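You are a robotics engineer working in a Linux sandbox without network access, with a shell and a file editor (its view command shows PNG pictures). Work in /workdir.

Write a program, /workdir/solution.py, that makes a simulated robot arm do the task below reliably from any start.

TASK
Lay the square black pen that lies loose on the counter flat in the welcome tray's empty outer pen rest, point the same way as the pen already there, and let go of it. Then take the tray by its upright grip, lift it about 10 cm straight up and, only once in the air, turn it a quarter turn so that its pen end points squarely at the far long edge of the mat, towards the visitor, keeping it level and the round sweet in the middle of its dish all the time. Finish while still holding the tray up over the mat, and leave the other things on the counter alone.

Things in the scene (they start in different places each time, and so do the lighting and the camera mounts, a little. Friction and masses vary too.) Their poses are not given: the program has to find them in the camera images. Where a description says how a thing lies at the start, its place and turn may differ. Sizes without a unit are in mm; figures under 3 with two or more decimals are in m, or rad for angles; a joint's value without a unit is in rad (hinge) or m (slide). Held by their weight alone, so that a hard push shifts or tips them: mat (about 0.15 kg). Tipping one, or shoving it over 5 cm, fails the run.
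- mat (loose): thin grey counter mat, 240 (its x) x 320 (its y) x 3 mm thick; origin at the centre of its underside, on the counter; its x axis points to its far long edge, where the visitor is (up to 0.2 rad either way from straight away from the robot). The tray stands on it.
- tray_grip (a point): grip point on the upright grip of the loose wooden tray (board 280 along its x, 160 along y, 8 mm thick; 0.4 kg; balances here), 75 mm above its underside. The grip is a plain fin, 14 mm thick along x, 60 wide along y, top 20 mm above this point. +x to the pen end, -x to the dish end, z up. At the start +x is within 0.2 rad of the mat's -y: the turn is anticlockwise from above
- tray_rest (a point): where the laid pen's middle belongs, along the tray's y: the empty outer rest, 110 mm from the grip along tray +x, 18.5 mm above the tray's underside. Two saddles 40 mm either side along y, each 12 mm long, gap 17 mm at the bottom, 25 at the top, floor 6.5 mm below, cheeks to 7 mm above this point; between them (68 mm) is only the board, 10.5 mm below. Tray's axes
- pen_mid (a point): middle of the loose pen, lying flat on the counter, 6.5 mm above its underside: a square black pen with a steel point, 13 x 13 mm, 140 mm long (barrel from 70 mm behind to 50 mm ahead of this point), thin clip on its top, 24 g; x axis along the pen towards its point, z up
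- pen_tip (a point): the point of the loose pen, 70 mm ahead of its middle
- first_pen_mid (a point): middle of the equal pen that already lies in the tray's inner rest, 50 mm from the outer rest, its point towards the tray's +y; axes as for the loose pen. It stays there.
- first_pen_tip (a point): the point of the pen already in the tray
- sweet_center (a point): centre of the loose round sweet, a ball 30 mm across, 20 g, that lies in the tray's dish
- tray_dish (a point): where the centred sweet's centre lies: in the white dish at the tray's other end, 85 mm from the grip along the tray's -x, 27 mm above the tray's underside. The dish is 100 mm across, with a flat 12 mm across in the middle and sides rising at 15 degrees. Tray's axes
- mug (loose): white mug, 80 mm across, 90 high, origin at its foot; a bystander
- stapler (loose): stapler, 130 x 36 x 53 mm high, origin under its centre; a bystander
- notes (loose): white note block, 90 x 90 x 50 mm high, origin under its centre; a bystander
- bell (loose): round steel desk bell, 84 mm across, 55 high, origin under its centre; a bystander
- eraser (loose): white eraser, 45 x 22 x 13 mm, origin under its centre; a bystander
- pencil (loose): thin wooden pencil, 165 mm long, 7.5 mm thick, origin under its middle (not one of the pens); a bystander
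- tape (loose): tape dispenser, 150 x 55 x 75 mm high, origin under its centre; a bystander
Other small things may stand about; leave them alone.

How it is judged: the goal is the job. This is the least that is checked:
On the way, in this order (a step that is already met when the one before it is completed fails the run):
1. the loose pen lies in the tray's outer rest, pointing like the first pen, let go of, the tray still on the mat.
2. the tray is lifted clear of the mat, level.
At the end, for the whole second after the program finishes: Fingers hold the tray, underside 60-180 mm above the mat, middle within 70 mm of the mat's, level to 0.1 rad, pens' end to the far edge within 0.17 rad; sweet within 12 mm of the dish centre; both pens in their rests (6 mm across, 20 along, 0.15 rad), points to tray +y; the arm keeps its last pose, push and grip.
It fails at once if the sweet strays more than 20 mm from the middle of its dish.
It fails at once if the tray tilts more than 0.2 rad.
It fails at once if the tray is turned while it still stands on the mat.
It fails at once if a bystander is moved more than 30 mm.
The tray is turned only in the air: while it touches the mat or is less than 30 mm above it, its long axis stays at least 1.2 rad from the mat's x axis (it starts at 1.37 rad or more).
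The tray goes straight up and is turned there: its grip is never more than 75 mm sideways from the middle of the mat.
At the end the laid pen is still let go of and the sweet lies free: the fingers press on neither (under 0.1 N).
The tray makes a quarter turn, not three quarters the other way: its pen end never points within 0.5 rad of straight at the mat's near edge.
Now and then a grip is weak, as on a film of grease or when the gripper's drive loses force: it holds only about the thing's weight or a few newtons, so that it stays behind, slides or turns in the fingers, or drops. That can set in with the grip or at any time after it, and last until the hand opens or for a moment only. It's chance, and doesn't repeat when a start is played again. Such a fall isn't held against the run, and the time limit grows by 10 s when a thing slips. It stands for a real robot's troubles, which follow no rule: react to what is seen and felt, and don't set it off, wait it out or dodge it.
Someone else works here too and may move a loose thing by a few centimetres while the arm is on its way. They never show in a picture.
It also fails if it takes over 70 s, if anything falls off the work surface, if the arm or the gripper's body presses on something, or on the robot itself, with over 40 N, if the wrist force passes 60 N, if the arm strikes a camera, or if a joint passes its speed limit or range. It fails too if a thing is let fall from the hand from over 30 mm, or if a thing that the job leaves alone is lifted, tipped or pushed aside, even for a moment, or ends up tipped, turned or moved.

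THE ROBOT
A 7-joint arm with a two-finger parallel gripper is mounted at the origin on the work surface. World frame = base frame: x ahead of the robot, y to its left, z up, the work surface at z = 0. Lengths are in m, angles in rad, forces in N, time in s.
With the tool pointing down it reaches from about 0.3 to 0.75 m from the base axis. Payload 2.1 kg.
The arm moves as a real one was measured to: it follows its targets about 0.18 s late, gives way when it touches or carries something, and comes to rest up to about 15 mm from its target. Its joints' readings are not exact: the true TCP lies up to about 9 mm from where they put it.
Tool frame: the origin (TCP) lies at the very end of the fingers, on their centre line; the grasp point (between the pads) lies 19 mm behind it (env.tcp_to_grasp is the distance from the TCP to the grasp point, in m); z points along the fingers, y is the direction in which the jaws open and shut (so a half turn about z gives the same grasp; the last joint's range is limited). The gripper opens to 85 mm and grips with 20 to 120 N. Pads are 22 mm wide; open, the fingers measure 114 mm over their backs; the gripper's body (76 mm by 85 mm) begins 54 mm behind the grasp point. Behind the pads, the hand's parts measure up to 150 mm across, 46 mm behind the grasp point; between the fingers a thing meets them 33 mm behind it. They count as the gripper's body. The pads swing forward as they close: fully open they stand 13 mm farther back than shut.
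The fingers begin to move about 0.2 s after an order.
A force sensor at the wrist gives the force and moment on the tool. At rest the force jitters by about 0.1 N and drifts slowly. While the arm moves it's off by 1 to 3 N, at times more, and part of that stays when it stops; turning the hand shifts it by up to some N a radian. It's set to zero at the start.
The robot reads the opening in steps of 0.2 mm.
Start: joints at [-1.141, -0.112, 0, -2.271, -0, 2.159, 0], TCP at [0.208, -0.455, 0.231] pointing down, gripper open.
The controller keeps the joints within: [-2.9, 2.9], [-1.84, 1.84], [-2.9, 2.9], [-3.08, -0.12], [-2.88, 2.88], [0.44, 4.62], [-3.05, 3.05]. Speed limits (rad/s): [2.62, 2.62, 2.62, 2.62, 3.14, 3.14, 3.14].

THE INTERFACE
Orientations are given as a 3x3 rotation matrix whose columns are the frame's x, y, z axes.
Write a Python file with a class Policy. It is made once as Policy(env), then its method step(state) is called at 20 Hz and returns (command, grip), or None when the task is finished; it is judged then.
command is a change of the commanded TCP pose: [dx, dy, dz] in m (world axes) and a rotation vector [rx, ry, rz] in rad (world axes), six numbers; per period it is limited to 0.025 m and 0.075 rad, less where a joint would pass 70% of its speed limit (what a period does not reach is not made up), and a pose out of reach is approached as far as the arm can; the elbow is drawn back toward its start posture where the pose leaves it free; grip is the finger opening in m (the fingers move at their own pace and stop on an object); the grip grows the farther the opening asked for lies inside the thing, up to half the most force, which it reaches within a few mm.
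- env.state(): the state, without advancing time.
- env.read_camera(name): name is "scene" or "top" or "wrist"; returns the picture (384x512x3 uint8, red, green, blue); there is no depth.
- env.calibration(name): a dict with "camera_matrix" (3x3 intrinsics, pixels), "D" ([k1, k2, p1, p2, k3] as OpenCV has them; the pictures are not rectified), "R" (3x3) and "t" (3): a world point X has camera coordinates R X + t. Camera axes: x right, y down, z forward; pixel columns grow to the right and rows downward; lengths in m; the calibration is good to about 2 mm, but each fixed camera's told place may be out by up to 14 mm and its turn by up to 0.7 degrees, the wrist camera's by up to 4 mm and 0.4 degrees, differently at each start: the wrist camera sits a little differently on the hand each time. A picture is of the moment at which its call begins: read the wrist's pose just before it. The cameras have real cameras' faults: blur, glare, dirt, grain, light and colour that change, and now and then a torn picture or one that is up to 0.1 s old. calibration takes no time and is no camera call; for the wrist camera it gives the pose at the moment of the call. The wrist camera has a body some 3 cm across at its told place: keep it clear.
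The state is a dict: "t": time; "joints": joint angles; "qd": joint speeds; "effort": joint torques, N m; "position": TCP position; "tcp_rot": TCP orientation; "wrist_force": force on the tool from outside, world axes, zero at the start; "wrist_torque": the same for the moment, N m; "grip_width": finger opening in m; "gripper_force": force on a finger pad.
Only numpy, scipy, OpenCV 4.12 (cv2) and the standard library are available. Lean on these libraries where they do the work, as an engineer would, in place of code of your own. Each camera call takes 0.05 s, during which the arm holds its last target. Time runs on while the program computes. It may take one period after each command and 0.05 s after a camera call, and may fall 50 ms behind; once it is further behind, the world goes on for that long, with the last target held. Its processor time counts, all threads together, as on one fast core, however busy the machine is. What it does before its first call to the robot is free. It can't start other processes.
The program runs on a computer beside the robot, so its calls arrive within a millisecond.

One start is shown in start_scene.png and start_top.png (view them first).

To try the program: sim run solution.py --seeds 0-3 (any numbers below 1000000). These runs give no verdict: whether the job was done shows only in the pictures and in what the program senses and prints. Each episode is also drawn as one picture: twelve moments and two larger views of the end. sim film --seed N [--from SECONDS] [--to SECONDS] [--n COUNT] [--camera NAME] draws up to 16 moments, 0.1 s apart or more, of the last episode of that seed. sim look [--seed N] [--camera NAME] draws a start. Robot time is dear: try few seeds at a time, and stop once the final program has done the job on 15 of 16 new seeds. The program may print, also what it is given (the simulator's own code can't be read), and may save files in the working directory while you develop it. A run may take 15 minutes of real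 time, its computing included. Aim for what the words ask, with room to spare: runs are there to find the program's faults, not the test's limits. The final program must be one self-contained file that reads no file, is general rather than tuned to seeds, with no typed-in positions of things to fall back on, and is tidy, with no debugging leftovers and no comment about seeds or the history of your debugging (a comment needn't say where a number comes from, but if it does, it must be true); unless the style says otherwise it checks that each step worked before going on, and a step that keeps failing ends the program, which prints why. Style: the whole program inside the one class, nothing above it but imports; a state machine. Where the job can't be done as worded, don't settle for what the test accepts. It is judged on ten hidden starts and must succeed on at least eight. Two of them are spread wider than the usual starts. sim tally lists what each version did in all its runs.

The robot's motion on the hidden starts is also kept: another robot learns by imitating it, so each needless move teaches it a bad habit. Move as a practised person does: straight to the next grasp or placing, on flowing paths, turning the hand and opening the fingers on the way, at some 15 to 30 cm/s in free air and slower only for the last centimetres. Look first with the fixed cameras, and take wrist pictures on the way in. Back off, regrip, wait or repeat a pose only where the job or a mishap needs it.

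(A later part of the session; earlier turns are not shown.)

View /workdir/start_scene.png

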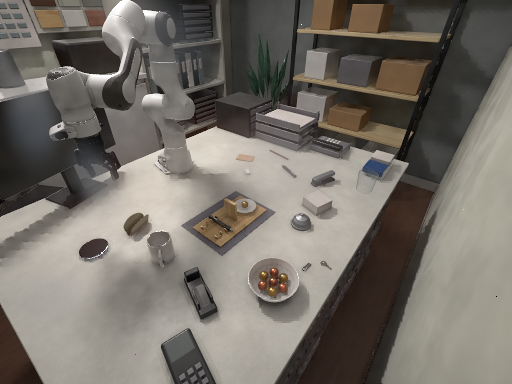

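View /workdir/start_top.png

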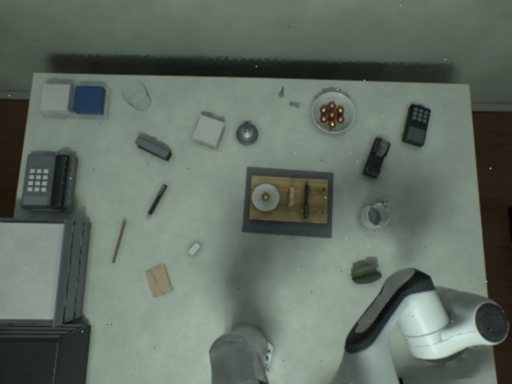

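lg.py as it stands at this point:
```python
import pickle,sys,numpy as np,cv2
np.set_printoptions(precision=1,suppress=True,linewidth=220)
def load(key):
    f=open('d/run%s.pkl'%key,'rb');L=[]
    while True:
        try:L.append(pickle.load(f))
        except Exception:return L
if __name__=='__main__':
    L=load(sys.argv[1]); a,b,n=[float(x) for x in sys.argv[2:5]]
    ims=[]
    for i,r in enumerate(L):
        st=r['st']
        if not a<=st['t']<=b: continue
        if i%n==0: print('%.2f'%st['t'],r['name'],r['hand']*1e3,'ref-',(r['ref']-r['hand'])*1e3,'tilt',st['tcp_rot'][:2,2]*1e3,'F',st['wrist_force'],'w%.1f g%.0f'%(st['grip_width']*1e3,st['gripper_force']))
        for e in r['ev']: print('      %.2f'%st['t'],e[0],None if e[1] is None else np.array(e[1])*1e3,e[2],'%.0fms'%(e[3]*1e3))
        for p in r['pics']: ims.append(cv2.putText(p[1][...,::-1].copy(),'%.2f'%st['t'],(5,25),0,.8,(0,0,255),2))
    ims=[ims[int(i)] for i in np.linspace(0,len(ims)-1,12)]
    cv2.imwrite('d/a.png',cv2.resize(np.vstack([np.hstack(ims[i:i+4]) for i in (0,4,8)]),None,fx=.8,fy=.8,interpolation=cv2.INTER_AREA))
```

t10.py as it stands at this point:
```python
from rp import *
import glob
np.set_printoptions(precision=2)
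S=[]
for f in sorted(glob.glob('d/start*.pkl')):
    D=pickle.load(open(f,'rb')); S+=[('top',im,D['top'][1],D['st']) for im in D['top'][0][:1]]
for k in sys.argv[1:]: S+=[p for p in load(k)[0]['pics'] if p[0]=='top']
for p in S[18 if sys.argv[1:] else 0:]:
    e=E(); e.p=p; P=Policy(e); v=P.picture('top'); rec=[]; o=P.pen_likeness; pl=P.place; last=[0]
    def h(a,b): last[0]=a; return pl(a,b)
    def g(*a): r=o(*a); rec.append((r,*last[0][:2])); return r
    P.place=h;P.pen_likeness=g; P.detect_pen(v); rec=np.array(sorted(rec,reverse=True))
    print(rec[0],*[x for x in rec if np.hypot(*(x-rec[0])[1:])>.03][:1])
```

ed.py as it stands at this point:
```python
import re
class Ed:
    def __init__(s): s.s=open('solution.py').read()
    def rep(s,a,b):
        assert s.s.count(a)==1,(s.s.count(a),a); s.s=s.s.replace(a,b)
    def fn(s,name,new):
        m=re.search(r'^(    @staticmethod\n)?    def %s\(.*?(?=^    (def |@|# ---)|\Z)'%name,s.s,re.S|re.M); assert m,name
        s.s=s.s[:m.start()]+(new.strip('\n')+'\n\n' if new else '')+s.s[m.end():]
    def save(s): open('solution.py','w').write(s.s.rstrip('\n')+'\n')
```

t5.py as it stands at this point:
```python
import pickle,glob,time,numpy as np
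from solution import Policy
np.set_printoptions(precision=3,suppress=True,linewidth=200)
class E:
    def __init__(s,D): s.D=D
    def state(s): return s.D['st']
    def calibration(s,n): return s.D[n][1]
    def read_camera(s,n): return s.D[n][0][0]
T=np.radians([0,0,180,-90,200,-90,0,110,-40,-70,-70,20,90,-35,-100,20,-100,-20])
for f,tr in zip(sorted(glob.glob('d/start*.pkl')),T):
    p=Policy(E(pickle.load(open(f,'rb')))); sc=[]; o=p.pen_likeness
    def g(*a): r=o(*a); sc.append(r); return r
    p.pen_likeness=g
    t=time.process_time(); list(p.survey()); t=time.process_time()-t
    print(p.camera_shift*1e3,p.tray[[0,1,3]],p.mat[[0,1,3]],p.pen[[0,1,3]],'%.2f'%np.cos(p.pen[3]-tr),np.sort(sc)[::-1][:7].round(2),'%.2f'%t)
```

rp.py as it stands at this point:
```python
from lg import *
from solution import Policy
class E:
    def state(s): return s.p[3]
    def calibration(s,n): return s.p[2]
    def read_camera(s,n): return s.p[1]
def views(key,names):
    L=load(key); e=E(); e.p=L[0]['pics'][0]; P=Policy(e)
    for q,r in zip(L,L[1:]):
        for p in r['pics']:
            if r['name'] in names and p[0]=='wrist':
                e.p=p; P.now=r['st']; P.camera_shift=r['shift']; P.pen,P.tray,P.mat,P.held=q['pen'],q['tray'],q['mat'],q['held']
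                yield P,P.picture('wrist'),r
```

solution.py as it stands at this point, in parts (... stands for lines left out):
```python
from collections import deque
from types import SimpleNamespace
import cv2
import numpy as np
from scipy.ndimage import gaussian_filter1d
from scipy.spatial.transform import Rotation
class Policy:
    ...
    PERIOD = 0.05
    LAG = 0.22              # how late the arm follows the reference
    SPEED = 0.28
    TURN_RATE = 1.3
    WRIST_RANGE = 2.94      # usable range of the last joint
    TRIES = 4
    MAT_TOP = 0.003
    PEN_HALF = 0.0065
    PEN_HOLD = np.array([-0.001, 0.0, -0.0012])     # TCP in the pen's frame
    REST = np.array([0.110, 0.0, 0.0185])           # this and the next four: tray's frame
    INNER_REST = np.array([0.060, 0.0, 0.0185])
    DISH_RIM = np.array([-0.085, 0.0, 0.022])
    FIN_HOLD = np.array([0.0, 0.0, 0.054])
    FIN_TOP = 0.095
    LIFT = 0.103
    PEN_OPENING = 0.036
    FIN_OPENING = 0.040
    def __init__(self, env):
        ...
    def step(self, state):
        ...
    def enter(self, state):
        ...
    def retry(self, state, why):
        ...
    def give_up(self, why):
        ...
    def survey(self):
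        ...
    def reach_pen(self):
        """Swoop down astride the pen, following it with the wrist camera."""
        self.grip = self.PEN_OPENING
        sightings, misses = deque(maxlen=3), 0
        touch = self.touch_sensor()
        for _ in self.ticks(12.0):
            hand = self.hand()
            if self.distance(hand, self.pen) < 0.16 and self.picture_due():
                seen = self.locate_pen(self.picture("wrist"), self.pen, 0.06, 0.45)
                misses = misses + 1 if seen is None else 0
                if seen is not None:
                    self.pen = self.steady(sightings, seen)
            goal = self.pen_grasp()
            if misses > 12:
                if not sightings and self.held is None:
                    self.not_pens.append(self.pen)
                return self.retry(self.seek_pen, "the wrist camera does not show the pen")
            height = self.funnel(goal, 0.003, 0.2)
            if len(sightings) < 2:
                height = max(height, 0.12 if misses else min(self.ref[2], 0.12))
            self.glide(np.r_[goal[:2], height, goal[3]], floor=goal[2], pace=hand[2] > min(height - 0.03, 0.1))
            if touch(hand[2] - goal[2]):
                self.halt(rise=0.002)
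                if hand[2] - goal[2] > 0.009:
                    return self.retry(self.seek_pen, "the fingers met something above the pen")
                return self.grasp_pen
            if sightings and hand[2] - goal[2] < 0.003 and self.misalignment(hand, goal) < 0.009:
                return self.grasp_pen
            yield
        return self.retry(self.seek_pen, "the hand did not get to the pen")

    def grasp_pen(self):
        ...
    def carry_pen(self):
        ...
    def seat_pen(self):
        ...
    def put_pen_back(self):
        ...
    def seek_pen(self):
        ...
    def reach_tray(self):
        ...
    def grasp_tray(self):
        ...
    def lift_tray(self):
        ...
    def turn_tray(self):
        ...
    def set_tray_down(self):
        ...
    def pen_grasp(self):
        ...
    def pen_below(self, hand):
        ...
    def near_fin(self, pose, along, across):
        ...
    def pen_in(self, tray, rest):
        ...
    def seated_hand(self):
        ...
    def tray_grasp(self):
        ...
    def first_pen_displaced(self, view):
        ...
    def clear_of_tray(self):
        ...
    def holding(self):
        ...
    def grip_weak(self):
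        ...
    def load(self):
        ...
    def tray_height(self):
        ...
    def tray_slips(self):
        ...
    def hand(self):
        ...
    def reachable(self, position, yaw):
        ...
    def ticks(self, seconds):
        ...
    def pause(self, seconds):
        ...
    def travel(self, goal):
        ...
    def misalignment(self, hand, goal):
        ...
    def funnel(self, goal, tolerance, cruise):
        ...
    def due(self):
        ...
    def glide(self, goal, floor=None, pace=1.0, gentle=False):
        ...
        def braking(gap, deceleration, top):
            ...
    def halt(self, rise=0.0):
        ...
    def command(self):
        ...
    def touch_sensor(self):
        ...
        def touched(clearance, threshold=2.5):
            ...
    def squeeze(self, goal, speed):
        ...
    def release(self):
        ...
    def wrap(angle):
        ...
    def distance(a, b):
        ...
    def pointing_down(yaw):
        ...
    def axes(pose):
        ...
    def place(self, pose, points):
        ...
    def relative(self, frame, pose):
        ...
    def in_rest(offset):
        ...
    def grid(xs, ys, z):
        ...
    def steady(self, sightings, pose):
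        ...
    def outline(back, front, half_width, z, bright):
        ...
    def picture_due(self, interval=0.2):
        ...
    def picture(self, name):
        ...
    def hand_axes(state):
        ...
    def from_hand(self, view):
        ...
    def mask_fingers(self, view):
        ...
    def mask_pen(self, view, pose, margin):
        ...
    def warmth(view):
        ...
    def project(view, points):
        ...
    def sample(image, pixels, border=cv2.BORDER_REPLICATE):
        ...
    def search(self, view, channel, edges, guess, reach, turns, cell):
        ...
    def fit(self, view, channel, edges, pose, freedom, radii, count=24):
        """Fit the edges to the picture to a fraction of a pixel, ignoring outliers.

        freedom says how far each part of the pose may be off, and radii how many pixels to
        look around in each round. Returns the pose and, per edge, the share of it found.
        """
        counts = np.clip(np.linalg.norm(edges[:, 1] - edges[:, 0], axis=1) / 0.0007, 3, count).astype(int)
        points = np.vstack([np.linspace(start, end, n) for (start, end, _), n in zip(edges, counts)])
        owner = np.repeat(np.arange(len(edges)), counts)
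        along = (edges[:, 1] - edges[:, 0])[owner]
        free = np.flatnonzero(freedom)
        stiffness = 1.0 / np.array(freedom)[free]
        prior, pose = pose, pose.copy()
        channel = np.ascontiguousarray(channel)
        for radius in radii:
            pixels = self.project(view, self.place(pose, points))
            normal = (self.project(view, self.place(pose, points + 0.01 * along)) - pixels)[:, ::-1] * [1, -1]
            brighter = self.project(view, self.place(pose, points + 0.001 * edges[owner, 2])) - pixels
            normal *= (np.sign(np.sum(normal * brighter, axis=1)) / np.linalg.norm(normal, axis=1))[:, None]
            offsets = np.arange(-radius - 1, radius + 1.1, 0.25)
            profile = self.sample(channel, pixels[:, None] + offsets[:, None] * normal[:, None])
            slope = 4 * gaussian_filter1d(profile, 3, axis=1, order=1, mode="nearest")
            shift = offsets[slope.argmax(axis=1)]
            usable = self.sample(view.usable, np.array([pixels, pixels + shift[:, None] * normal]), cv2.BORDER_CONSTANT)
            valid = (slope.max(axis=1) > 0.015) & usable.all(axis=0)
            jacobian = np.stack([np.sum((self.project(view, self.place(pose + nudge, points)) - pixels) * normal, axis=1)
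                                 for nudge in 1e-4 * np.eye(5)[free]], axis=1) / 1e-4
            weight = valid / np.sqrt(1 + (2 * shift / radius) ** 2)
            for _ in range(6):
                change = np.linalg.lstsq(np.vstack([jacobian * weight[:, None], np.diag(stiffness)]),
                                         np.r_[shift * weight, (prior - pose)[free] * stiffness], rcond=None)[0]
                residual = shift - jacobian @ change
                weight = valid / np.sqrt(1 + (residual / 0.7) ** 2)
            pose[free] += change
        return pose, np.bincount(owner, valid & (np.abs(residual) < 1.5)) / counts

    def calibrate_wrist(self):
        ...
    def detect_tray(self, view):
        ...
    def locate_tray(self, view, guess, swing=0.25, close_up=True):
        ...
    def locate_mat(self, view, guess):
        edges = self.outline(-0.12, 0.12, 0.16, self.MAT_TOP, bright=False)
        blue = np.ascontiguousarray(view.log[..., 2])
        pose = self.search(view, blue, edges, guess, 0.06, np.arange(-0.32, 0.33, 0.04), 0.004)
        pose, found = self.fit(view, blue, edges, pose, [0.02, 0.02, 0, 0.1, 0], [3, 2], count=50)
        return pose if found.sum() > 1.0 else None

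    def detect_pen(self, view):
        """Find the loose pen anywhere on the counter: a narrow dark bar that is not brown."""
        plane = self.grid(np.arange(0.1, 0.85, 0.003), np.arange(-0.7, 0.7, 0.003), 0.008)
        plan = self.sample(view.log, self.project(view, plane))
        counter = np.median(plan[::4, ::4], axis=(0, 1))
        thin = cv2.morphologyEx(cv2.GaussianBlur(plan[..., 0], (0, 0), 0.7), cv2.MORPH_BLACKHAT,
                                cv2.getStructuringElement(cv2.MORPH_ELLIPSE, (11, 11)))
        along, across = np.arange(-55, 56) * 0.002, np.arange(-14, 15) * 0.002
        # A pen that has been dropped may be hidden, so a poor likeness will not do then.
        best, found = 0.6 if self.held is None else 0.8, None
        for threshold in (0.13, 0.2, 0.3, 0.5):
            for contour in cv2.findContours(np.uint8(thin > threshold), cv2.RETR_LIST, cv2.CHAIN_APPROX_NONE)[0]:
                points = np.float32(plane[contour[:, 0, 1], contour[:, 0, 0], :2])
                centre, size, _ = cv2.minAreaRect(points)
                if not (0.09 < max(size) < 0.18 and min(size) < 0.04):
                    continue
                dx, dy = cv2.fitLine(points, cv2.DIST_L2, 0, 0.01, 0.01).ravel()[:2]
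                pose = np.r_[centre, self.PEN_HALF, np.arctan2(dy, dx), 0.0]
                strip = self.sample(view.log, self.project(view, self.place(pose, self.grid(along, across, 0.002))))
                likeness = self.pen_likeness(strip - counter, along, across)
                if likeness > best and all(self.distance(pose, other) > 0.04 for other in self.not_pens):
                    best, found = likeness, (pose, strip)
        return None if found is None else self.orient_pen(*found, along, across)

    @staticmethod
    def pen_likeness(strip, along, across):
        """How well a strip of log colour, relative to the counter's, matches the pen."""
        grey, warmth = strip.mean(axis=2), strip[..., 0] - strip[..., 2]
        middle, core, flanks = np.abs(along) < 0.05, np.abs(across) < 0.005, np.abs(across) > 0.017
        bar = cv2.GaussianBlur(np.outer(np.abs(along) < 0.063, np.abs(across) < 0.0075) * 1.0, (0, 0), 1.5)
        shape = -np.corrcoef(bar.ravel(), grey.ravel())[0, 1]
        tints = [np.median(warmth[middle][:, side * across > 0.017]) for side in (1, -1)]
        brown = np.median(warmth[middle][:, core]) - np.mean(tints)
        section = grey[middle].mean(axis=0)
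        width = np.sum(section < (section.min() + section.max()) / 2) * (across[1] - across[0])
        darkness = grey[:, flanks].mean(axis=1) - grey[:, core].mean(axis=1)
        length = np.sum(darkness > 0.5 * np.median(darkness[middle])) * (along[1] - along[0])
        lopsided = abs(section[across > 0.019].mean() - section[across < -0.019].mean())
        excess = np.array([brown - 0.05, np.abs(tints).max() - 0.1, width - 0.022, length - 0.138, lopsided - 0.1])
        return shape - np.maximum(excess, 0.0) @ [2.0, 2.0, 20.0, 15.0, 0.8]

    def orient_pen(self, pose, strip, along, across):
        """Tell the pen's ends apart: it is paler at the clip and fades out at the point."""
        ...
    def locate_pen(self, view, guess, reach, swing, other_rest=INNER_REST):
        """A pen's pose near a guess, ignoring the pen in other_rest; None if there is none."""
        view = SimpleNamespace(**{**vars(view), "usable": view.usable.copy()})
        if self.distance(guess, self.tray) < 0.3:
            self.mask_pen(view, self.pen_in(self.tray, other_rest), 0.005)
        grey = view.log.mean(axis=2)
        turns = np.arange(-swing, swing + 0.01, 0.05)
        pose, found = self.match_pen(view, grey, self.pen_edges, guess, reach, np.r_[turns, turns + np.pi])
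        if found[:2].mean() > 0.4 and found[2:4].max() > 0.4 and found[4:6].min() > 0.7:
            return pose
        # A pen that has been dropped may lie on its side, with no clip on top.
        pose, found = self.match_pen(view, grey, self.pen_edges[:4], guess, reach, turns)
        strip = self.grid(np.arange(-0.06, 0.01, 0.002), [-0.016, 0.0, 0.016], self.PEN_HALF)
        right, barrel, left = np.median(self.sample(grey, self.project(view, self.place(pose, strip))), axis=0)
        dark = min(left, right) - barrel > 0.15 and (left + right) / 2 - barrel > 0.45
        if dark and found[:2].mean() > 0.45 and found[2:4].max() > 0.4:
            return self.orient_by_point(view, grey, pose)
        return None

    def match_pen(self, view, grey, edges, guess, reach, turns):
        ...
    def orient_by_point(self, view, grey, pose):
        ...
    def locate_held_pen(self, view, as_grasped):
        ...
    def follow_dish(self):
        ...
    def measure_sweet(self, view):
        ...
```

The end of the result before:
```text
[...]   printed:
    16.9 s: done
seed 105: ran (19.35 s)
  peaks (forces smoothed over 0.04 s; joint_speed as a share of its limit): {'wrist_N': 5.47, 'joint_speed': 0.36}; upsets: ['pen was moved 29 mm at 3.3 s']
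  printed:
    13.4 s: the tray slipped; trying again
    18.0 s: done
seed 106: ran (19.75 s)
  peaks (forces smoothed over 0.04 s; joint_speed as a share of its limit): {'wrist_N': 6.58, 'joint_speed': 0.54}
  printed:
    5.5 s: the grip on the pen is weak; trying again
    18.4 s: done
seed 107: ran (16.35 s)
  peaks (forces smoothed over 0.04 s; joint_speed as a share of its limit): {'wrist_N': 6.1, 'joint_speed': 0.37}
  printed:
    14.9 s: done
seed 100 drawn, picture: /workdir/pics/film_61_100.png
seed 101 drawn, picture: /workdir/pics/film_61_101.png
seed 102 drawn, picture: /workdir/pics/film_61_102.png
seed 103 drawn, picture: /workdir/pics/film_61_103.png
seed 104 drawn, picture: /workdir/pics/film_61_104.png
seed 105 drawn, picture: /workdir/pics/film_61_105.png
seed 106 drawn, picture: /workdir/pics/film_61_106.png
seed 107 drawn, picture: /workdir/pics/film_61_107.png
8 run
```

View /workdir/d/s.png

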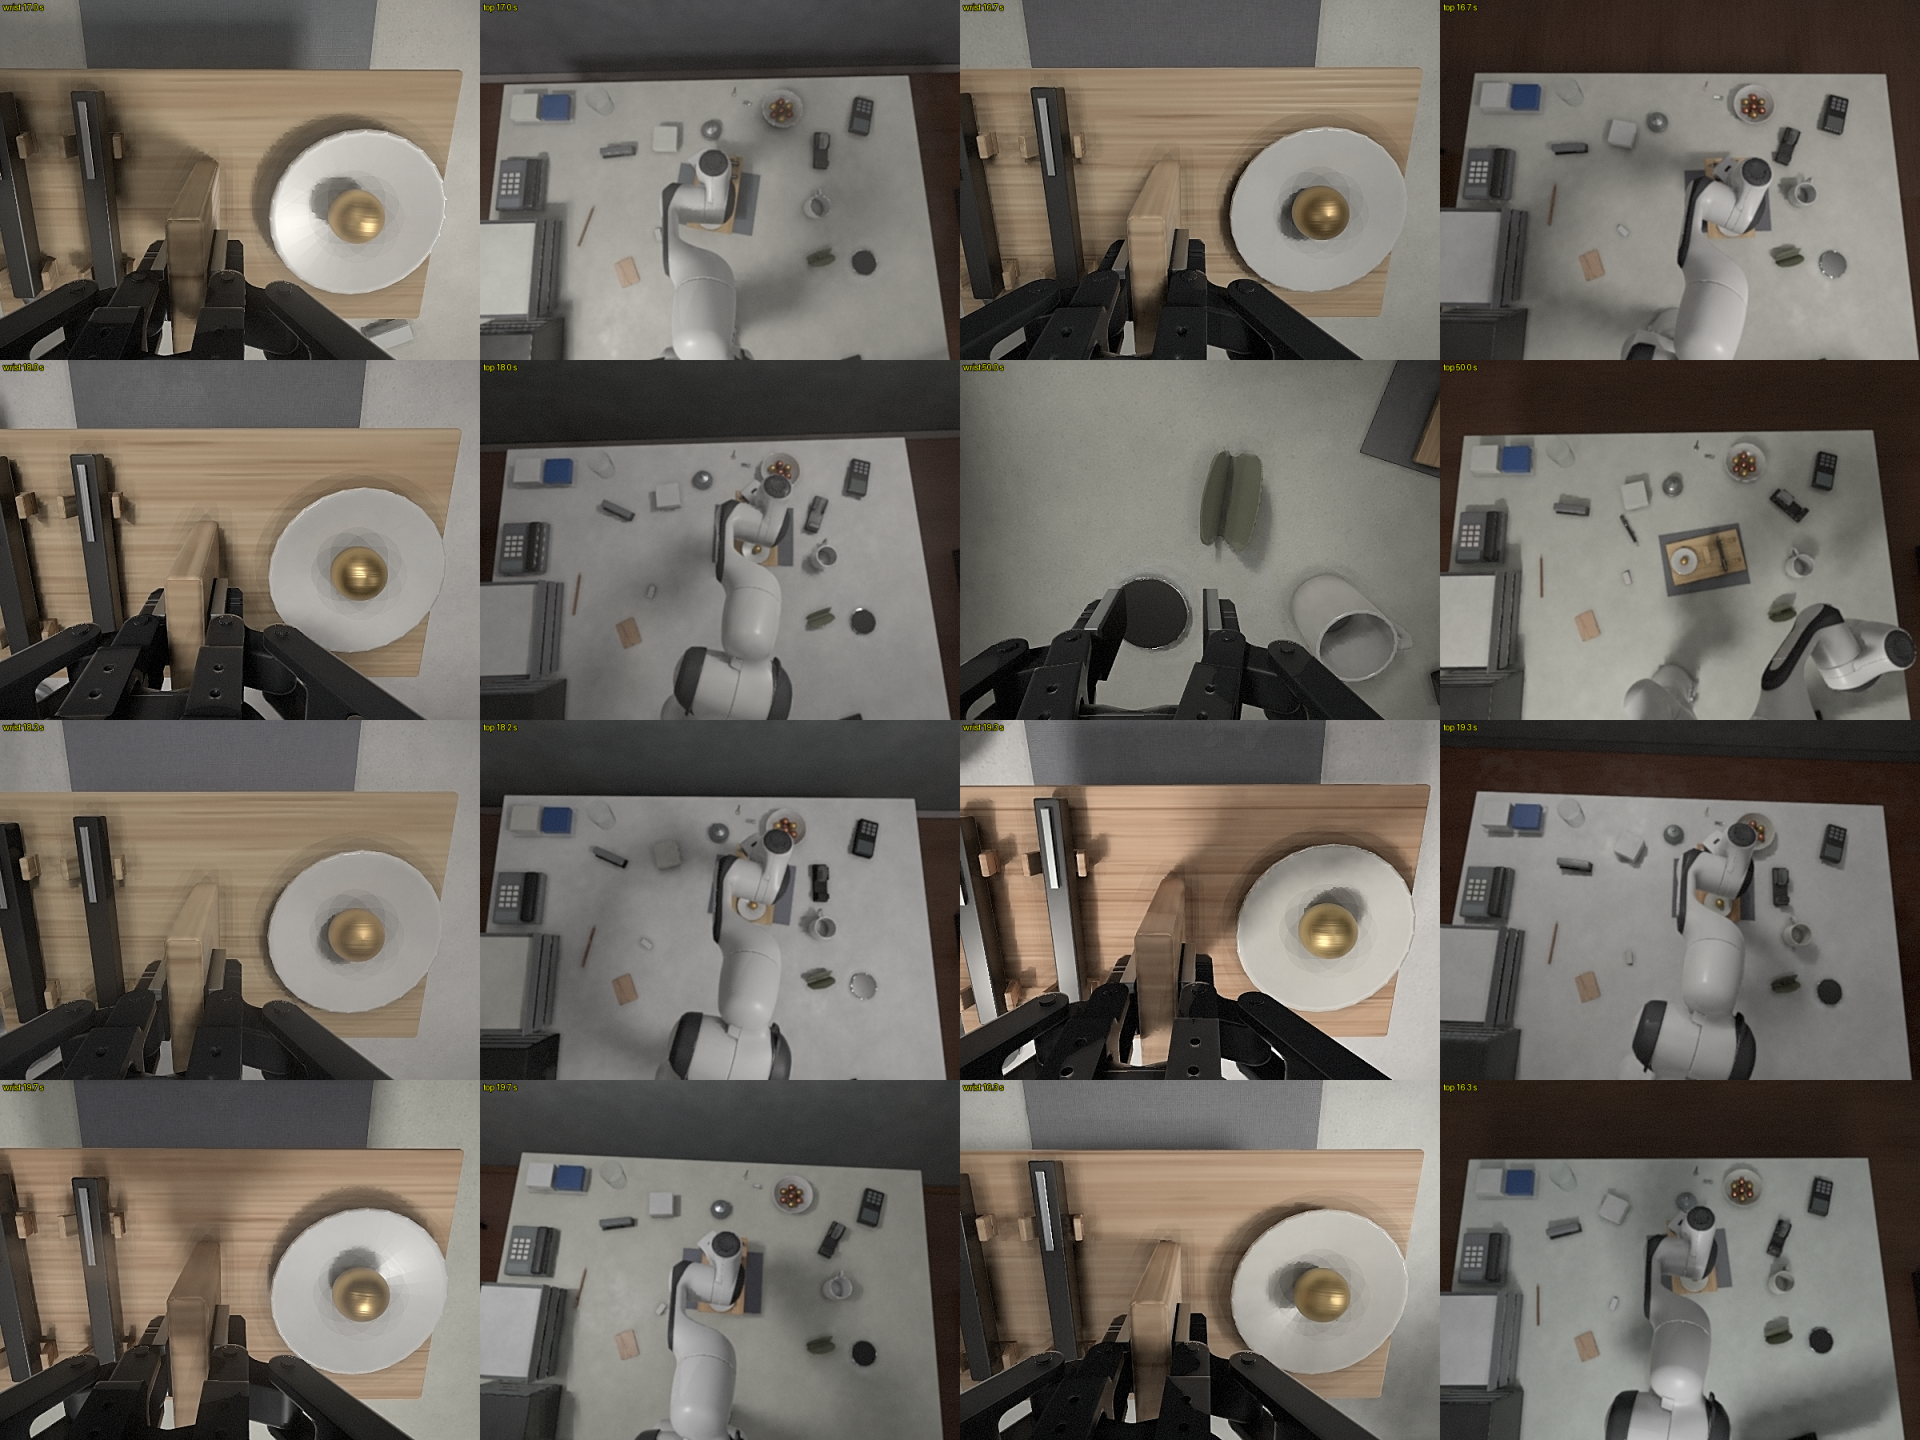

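```bash
cd /workdir; python3 mkdev.py; cat dev.py > f2.py; cat >> f2.py <<'E'
L0=Policy
class Policy(L0):
    def step(s,st): return None if st['t']>18 else super().step(st)
E
sim run f2.py --seeds 103 | tee o.txt; K=$(grep KEY o.txt | awk '{print $2}'); cp d/run$K.pkl d/runD.pkl; python3 lg.py D 0 18 12 | cut -c1-130; python3 t10.py D
```

View /workdir/d/a.png

```text
seed 103: ran (19.32 s, 0.53 s of it while the program computed)
  peaks (forces smoothed over 0.04 s; joint_speed as a share of its limit): {'wrist_N': 20.22, 'joint_speed': 0.41}; upsets: ['pen was moved 18 mm at 2.9 s']
  printed:
    KEY 33915
    5.6 s: the wrist camera does not show the pen; trying again
    10.0 s: the pen is not under the hand; trying again
    16.2 s: the fingers met something above the pen; trying again
seed 103 drawn, picture: /workdir/pics/film_62_103.png
1 run
0.00 reach_pen [  208.5  -454.9   232.3 -1141. ] ref- [  2.   2.  -2. -10.] tilt [ 0.8 -1.7] F [0. 0. 0.] w85.3 g0
      0.00 locate_tray [  464.4  -115.3     3.  -1358.4     0. ] [1. 1. 1. 1.] 23ms
      0.00 detect_tray [  464.4  -115.3     3.  -1358.4     0. ] [1. 1. 1. 1.] 31ms
      0.00 locate_mat [ 457.2 -108.8    0.   146.9    0. ] [1. 1. 1. 1.] 11ms
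      0.00 detect_pen [ 737.2  106.3    6.5 3304.1    0. ] [1. 1. 1. 1.] 40ms
0.70 reach_pen [  294.8  -401.6   207.6 -1417.1] ref- [  55.9   29.9   -2.1 -197. ] tilt [-11.1  -1.9] F [ 0.3 -0.2  0.5] w36.0 g0
1.30 reach_pen [  429.8  -303.8   206.8 -1838. ] ref- [  52.    36.6   -1.5 -175.8] tilt [  9.7 -11.8] F [-0.8  0.1  0.1] w36.0 g0
1.90 reach_pen [  547.   -183.2   206.  -2218.8] ref- [  45.3   42.3   -0.7 -146.4] tilt [19.   7.7] F [-0.6 -0.6  0.6] w36.0 g0
2.50 reach_pen [  641.8   -46.1   205.5 -2524.1] ref- [  41.6   46.2   -6.2 -105.8] tilt [13.5 18.3] F [-0.3  0.1 -0.3] w36.0 g0
      2.60 locate_pen None [0.5 0.1 0.5 0. ] 48ms
      2.80 locate_pen None [0.7 0.8 0.4 0. ] 46ms
      3.00 locate_pen [ 723.8   77.     6.5 6479.2    0. ] [0.4 0.9 0.  0.9] 50ms
      3.20 locate_pen None [0.2 0.8 0.6 0.5] 49ms
3.30 reach_pen [  722.5    92.7   130.6 -2700.5] ref- [  4.9  -6.7  31.9 247.7] tilt [-6.1  9.6] F [ 0.1  0.2 -0.7] w36.0 g0
      3.40 locate_pen None [0.2 0.4 0.5 0.3] 48ms
      3.60 locate_pen None [0.1 0.7 0.4 0.5] 44ms
      3.80 locate_pen None [0.2 0.6 1.  0.6] 47ms
      4.00 locate_pen None [0.5 0.8 1.  0.1] 51ms
4.10 reach_pen [  727.5    84.2   197.5 -1945.1] ref- [ -2.3  -2.6 -15.8 532.2] tilt [ 0.8 -0.4] F [-0.1  0.3 -0.1] w36.0 g0
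      4.20 locate_pen None [0.6 0.5 0.8 0. ] 42ms
      4.40 locate_pen None [0.5 0.5 0.9 0. ] 49ms
      4.60 locate_pen None [0.3 0.3 0.9 0. ] 48ms
      4.80 locate_pen None [0.7 0.4 0.7 0. ] 40ms
4.90 reach_pen [  724.4    78.5   160.1 -1058.8] ref- [ -0.9  -0.5 -23.9 686. ] tilt [-4.7 -1.7] F [ 0.  -0.3 -0.6] w36.0 g0
      5.00 locate_pen None [0.7 0.4 0.6 0. ] 44ms
      5.20 locate_pen None [0.7 0.2 0.5 0. ] 48ms
      5.40 locate_pen None [0.7 0.4 0.  0. ] 51ms
      5.60 locate_pen None [0.6 0.2 0.  0. ] 50ms
5.70 seek_pen [ 722.3   76.1  114.1 -170.5] ref- [  1.    0.7  19.9 262.3] tilt [ 1.6 -0.3] F [-0.3  0.8  0.2] w36.0 g0
6.30 seek_pen [ 723.4   73.4  166.3 -105. ] ref- [   0.4    3.5   21.5 -160.8] tilt [7.1 0.4] F [-0.2 -0.   0.4] w36.0 g0
      6.55 locate_pen None [0.8 0.5 0.  0. ] 225ms
      6.55 locate_pen None [0.8 0.4 0.  0. ] 224ms
7.27 seek_pen [ 713.9   51.1  205.3 -337.4] ref- [ -47.8  -54.    21.8 -120.5] tilt [ 4.6 -4.1] F [ 0.6  1.8 -0.2] w36.0 g0
7.87 seek_pen [ 618.7  -98.7  229.3 -603.4] ref- [-46.5 -43.4   3.  -76.7] tilt [-23.  -13.7] F [0.5 0.3 1. ] w36.0 g0
8.47 seek_pen [ 509.4 -233.5  233.1 -819.5] ref- [-45.2 -37.1  -0.8 -58.3] tilt [-30.7 -11.7] F [-0.1  0.1  0.7] w36.0 g0
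9.07 seek_pen [  387.   -348.2   233.1 -1001.2] ref- [-49.7 -32.2  -0.9 -42.5] tilt [-24.5   8.1] F [1.3 0.5 0.7] w36.0 g0
9.67 seek_pen [  256.6  -434.    232.5 -1132.8] ref- [-28.9 -12.   -0.3  -4.8] tilt [-6.9 21.6] F [-0.5 -0.5 -0.3] w36.0 g0
      9.97 locate_tray [  464.4  -115.3     3.  -1357.2     0. ] [1. 1. 1. 1.] 16ms
      9.97 detect_tray [  464.4  -115.3     3.  -1357.2     0. ] [1. 1. 1. 1.] 27ms
      9.97 locate_mat [ 457.1 -108.8    0.   146.8    0. ] [1. 1. 1. 1.] 12ms
      9.97 detect_pen [ 737.2  106.3    6.5 3306.3    0. ] [1. 1. 1. 1.] 44ms
10.32 reach_pen [  222.6  -443.3   220.8 -1203.2] ref- [  48.6   30.4  -12.7 -192.7] tilt [-0.9 11.5] F [-1.3 -0.6  0.3] w36.0 g0
10.92 reach_pen [  351.8  -352.5   204.3 -1593.5] ref- [  61.4   28.8    1.  -215.2] tilt [ -8.7 -10.6] F [-0.6 -0.4 -0.4] w36.0 g
11.52 reach_pen [  481.3  -249.2   204.7 -1991.5] ref- [  53.8   40.7    0.6 -190.9] tilt [ 11.6 -17.7] F [ 0.5 -0.2 -0.1] w36.0 g
12.12 reach_pen [  589.1  -118.6   205.8 -2350.9] ref- [  47.6   43.7   -0.5 -157.1] tilt [18.6 11.1] F [-0.3 -0.2  0.1] w36.0 g0
      12.52 locate_pen None [0.4 0.1 0.5 0. ] 51ms
      12.72 locate_pen None [0.8 0.8 0.4 0. ] 51ms
12.82 reach_pen [  685.3    38.9   188.4 -2666.8] ref- [ 38.5  38.1 -40.  -85.4] tilt [ 9.6 21.5] F [0.4 0.1 0. ] w36.0 g0
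      12.92 locate_pen [ 723.9   77.1    6.5 6487.4    0. ] [0.1 0.9 0.  0.9] 47ms
      13.12 locate_pen None [0.2 0.6 1.  0.1] 51ms
      13.32 locate_pen None [0.2 0.5 0.8 0. ] 40ms
      13.52 locate_pen None [0.2 0.6 0.8 0.6] 44ms
13.62 reach_pen [  733.9    82.    171.3 -2399.7] ref- [ -8.1   1.   24.5 437.4] tilt [ 7.2 -8.4] F [-0.1  0.2 -0. ] w36.0 g0
      13.72 locate_pen [ 750.2   72.6    6.5 9570.     0. ] [0.4 0.6 0.8 0.1] 50ms
      13.92 locate_pen None [0.8 0.6 0.  0.9] 41ms
      14.12 locate_pen None [0.3 0.6 0.  0.6] 46ms
      14.32 locate_pen None [0.4 0.6 0.  0.7] 44ms
14.42 reach_pen [  737.1    71.8   137.  -1785. ] ref- [   8.     3.3  -11.1 -337.3] tilt [-12.9  -3.7] F [ 0.3 -0.3 -0.8] w36.0 g
      14.52 locate_pen None [0.6 0.5 0.  1. ] 44ms
      14.72 locate_pen None [0.6 0.5 0.1 0.9] 48ms
      14.92 locate_pen None [0.5 0.3 0.5 0.7] 48ms
      15.12 locate_pen None [0.7 0.2 0.1 0.7] 54ms
15.22 reach_pen [  752.     71.7   119.  -2594.2] ref- [  -0.8    1.     1.  -203.3] tilt [1.1 0.1] F [-0.6 -0.2  0.1] w36.0 g0
      15.32 locate_pen None [0.4 0.3 0.4 0.7] 44ms
      15.52 locate_pen [ 703.1   73.4    6.5 9617.7    0. ] [0.3 0.9 0.  0.9] 44ms
      15.72 locate_pen None [0.6 0.4 0.  0.7] 43ms
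      15.92 locate_pen None [0.4 0.5 0.  0.5] 48ms
16.02 reach_pen [  742.1    75.2    82.7 -2836.6] ref- [-14.1  -2.1 -36.   -4.9] tilt [ 2.3 -0. ] F [ 0.  -0.7 -0.8] w36.0 g0
      16.12 locate_pen None [0.4 0.5 0.2 0.3] 47ms
16.67 seek_pen [  728.4    72.5    95.6 -2843.6] ref- [-1.6  0.5 54.8  3.6] tilt [5.3 0.8] F [-0.3  0.7 -1.1] w36.0 g0
      17.12 locate_pen None [0.8 0.6 0.1 0.8] 220ms
      17.12 locate_pen None [0.6 0.4 0.3 1. ] 231ms
17.62 seek_pen [  722.4    72.1   185.7 -2840.8] ref- [-24.5 -31.1  29.5 152.2] tilt [-2.8  0.3] F [-0.   0.6 -1.5] w36.0 g0
[0.63 0.72 0.1 ] [0.56 0.58 0.2 ]
```

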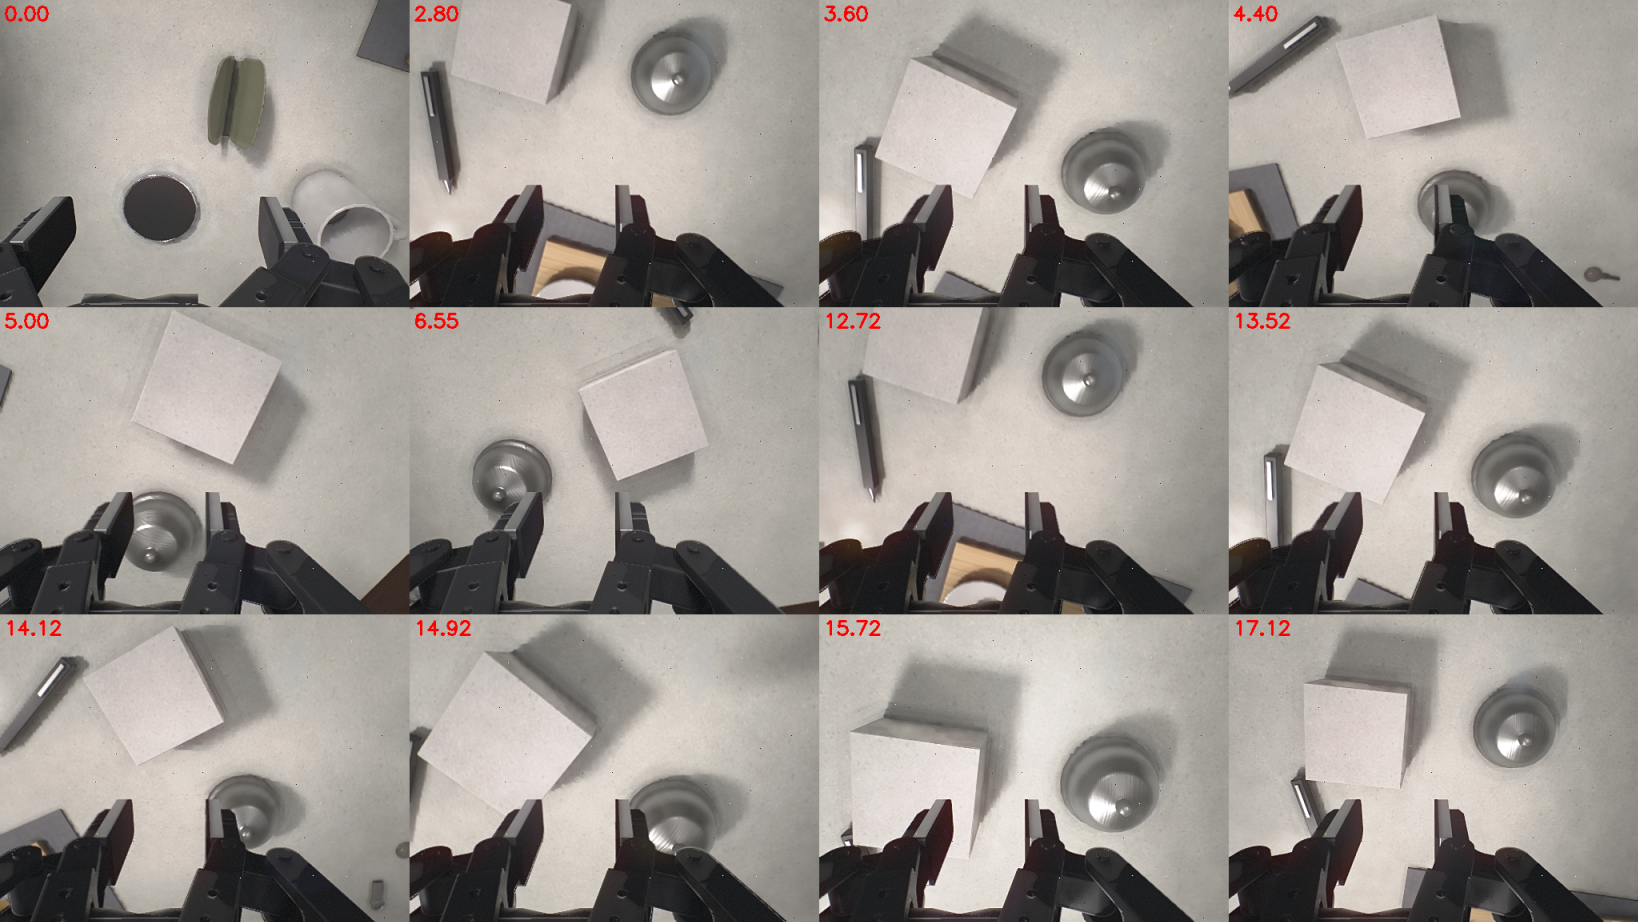

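```bash
cd /workdir; cat > e8.py <<'E'
from ed import Ed
e=Ed()
e.fn('detect_pen','''
    def detect_pen(self, view):
        """Find the loose pen anywhere on the counter: a narrow dark bar that is not brown."""
        plane = self.grid(np.arange(0.1, 0.85, 0.004), np.arange(-0.7, 0.7, 0.004), 0.008)
        plan = self.sample(view.log, self.project(view, plane))
        counter = np.median(plan[::3, ::3], axis=(0, 1))
        along, across = np.arange(-55, 56) * 0.002, np.arange(-14, 15) * 0.002
        patch = self.grid(along, across, 0.002)
        # A pen that has been dropped may be hidden, so a poor likeness will not do then.
        best, found = 0.6 if self.held is None else 0.8, None
        for cell, yaw in self.dark_bars(plan[..., 0], 0.004):
            if any(self.distance(plane[cell], other) < 0.04 for other in self.not_pens):
                continue
            pose = np.r_[plane[cell][:2], self.PEN_HALF, yaw, 0.0]
            strip = self.sample(view.log, self.project(view, self.place(pose, patch)))
            likeness = self.pen_likeness(strip - counter, along, across)
            if likeness > best:
                best, found = likeness, (pose, strip)
        return None if found is None else self.orient_pen(*found, along, across)

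    def dark_bars(self, plan, cell):
        """The cells and yaws at which a filter for pen-sized dark bars answers most strongly."""
        thin = cv2.morphologyEx(plan, cv2.MORPH_BLACKHAT, cv2.getStructuringElement(cv2.MORPH_ELLIPSE, (9, 9)))
        thin = np.minimum(thin, 0.7)
        steps = np.arange(-20, 21) * cell
        yaws = np.linspace(0.0, np.pi, 40, endpoint=False)
        answers = []
        for yaw in yaws:
            x, y, _ = np.abs(self.grid(steps, steps, 0.0) @ self.axes(np.r_[0, 0, 0, yaw, 0])).transpose(2, 0, 1)
            bar = np.exp(-(y / 0.006) ** 2) * (x < 0.063)
            around = (y < 0.02) & (x < 0.076)
            answers.append(cv2.filter2D(thin, -1, bar / bar.sum() - around / around.sum()))
        answers = np.array(answers)
        strongest = answers.max(axis=0)
        peaks = zip(*np.nonzero(strongest == cv2.dilate(strongest, np.ones((9, 9)))))
        return [(peak, yaws[answers[:, peak[0], peak[1]].argmax()])
                for peak in sorted(peaks, key=lambda peak: -strongest[peak])[:20]]
''')
e.rep('''        if dark and found[:2].mean() > 0.45 and found[2:4].max() > 0.4:
''','''        ends = found[2:].min() if self.held is None else found[2:].max()
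        if dark and found[:2].mean() > 0.7 and ends > 0.5:
''')
e.rep('''        sightings, misses = deque(maxlen=3), 0
''','''        sightings, misses, expected = deque(maxlen=3), 0, self.pen
''')
e.rep('''if not sightings and self.held is None:
                    self.not_pens.append(self.pen)''','''if len(sightings) < 2 and self.held is None:
                    self.not_pens.append(expected)''')
e.rep('''            jacobian = np.stack([np.sum((self.project(view, self.place(pose + nudge, points)) - pixels) * normal, axis=1)
                                 for nudge in 1e-4 * np.eye(5)[free]], axis=1) / 1e-4
''','''            nudged = [self.project(view, self.place(pose + nudge, points)) for nudge in 1e-4 * np.eye(5)[free]]
            jacobian = np.sum((np.array(nudged) - pixels) * normal, axis=2).T / 1e-4
''')
e.save()
E
python3 e8.py; python3 t10.py | paste - - -; python3 t10.py D; python3 t5.py | awk '{print $0}' | grep -oE '\] -?[01]\.[0-9]{2} \[|[0-9.]+$' | paste -s; sim look --seed 200 --camera top; python3 -c "
import cv2,glob
for f in glob.glob('pics/look*'): print(f,cv2.imread(f).shape)"
```

```text
[0.92 0.48 0.37] [0.65 0.72 0.38]	[0.87 0.42 0.26] [ 0.47  0.59 -0.04]	[0.92 0.6  0.32] [0.55 0.63 0.09]
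[0.91 0.4  0.38] [0.76 0.68 0.14]	[0.92 0.64 0.28] [0.26 0.58 0.03]	[0.94 0.48 0.44] [0.49 0.34 0.5 ]
[0.95 0.59 0.17] [0.47 0.42 0.5 ]	[0.95 0.6  0.33] [0.56 0.38 0.46]	[0.89 0.49 0.34] [0.64 0.66 0.32]
[0.9  0.46 0.31] [0.73 0.68 0.37]	[0.87 0.45 0.29] [ 0.67  0.48 -0.06]	[0.95 0.52 0.34] [0.72 0.71 0.12]
[0.94 0.48 0.38] [0.64 0.7  0.36]	[0.9  0.5  0.36] [0.47 0.66 0.09]	[0.93 0.56 0.24] [0.77 0.71 0.41]
[0.9  0.48 0.39] [0.6  0.72 0.42]	[0.92 0.49 0.36] [0.71 0.68 0.32]	[0.95 0.5  0.29] [0.7  0.36 0.46]
[0.73 0.74 0.11] [0.57 0.58 0.2 ]
] 1.00 [	0.22	] 0.97 [	0.20	] 1.00 [	0.20	] 0.97 [	0.21	] 0.98 [	0.18	] 1.00 [	0.18	] 1.00 [	0.18	] 0.99 [	0.20	] 1.00 [	0.21	] 1.00 [	0.21	] 1.00 [	0.23	] 1.00 [	0.22	] 1.00 [	0.20	] 1.00 [	0.21	] 1.00 [	0.19	] 1.00 [	0.19	] 1.00 [	0.20	] 1.00 [	0.20
picture: /workdir/pics/look_1.png
pics/look_1.png (384, 512, 3)
```

```bash
cd /workdir; cat > t13.py <<'E'
from rp import *
np.set_printoptions(precision=2,linewidth=250)
p=[p for p in load('D')[0]['pics'] if p[0]=='top'][0]
e=E(); e.p=p; P=Policy(e); v=P.picture('top'); rec=[]; o=P.pen_likeness
def g(s,al,ac): r=o(s,al,ac); rec.append((r,s)); return r
P.pen_likeness=g; P.detect_pen(v); rec.sort(key=lambda x:-x[0])
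for r,s in rec[:2]:
    print(r); print(s.mean(2)[31:80].mean(0)[::2]); print((s[...,0]-s[...,2])[31:80].mean(0)[::2]); print(s.mean(2)[::4,12:17].mean(1))
a=cv2.resize(p[1][90:230,120:300,::-1],None,fx=5,fy=5,interpolation=cv2.INTER_CUBIC)
b=cv2.resize(np.hstack([np.uint8(np.clip(np.exp(s[...,::-1])*150,0,255)) for r,s in rec[:3]]),(548,700))
cv2.imwrite('d/a.png',np.hstack([a,b]))
E
python3 t13.py; mkdir -p d/look; for s in $(seq 200 247); do f=$(sim look --seed $s --camera top | awk '{print $2}'); cp $f d/look/$s.png; done; ls d/look | wc -l
```

View /workdir/d/a.png

```text
0.7263804746354372
[ 0.07  0.06  0.04 -0.03 -0.13 -0.23 -0.29 -0.33 -0.32 -0.18  0.01  0.09  0.1   0.09  0.09]
[0.02 0.02 0.03 0.04 0.05 0.07 0.08 0.08 0.07 0.05 0.03 0.02 0.02 0.02 0.02]
[ 0.1   0.1   0.1   0.09  0.07  0.03 -0.08 -0.18 -0.25 -0.31 -0.33 -0.34 -0.37 -0.35 -0.35 -0.34 -0.32 -0.3  -0.29 -0.27 -0.26 -0.24 -0.22 -0.02  0.04  0.05  0.05  0.06]
0.5666176345000324
[ 0.12  0.09  0.06 -0.01 -0.16 -0.36 -0.6  -0.71 -0.59 -0.31 -0.07  0.03  0.06  0.09  0.11]
[0.04 0.05 0.06 0.09 0.13 0.19 0.27 0.3  0.24 0.14 0.08 0.06 0.05 0.04 0.04]
[ 0.19  0.18  0.16  0.12 -0.01 -0.05 -0.31 -0.6  -0.62 -0.65 -0.67 -0.69 -0.68 -0.7  -0.74 -0.72 -0.54 -0.56 -0.58 -0.61 -0.66 -0.34  0.04  0.08  0.1   0.1   0.1   0.09]
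48
```

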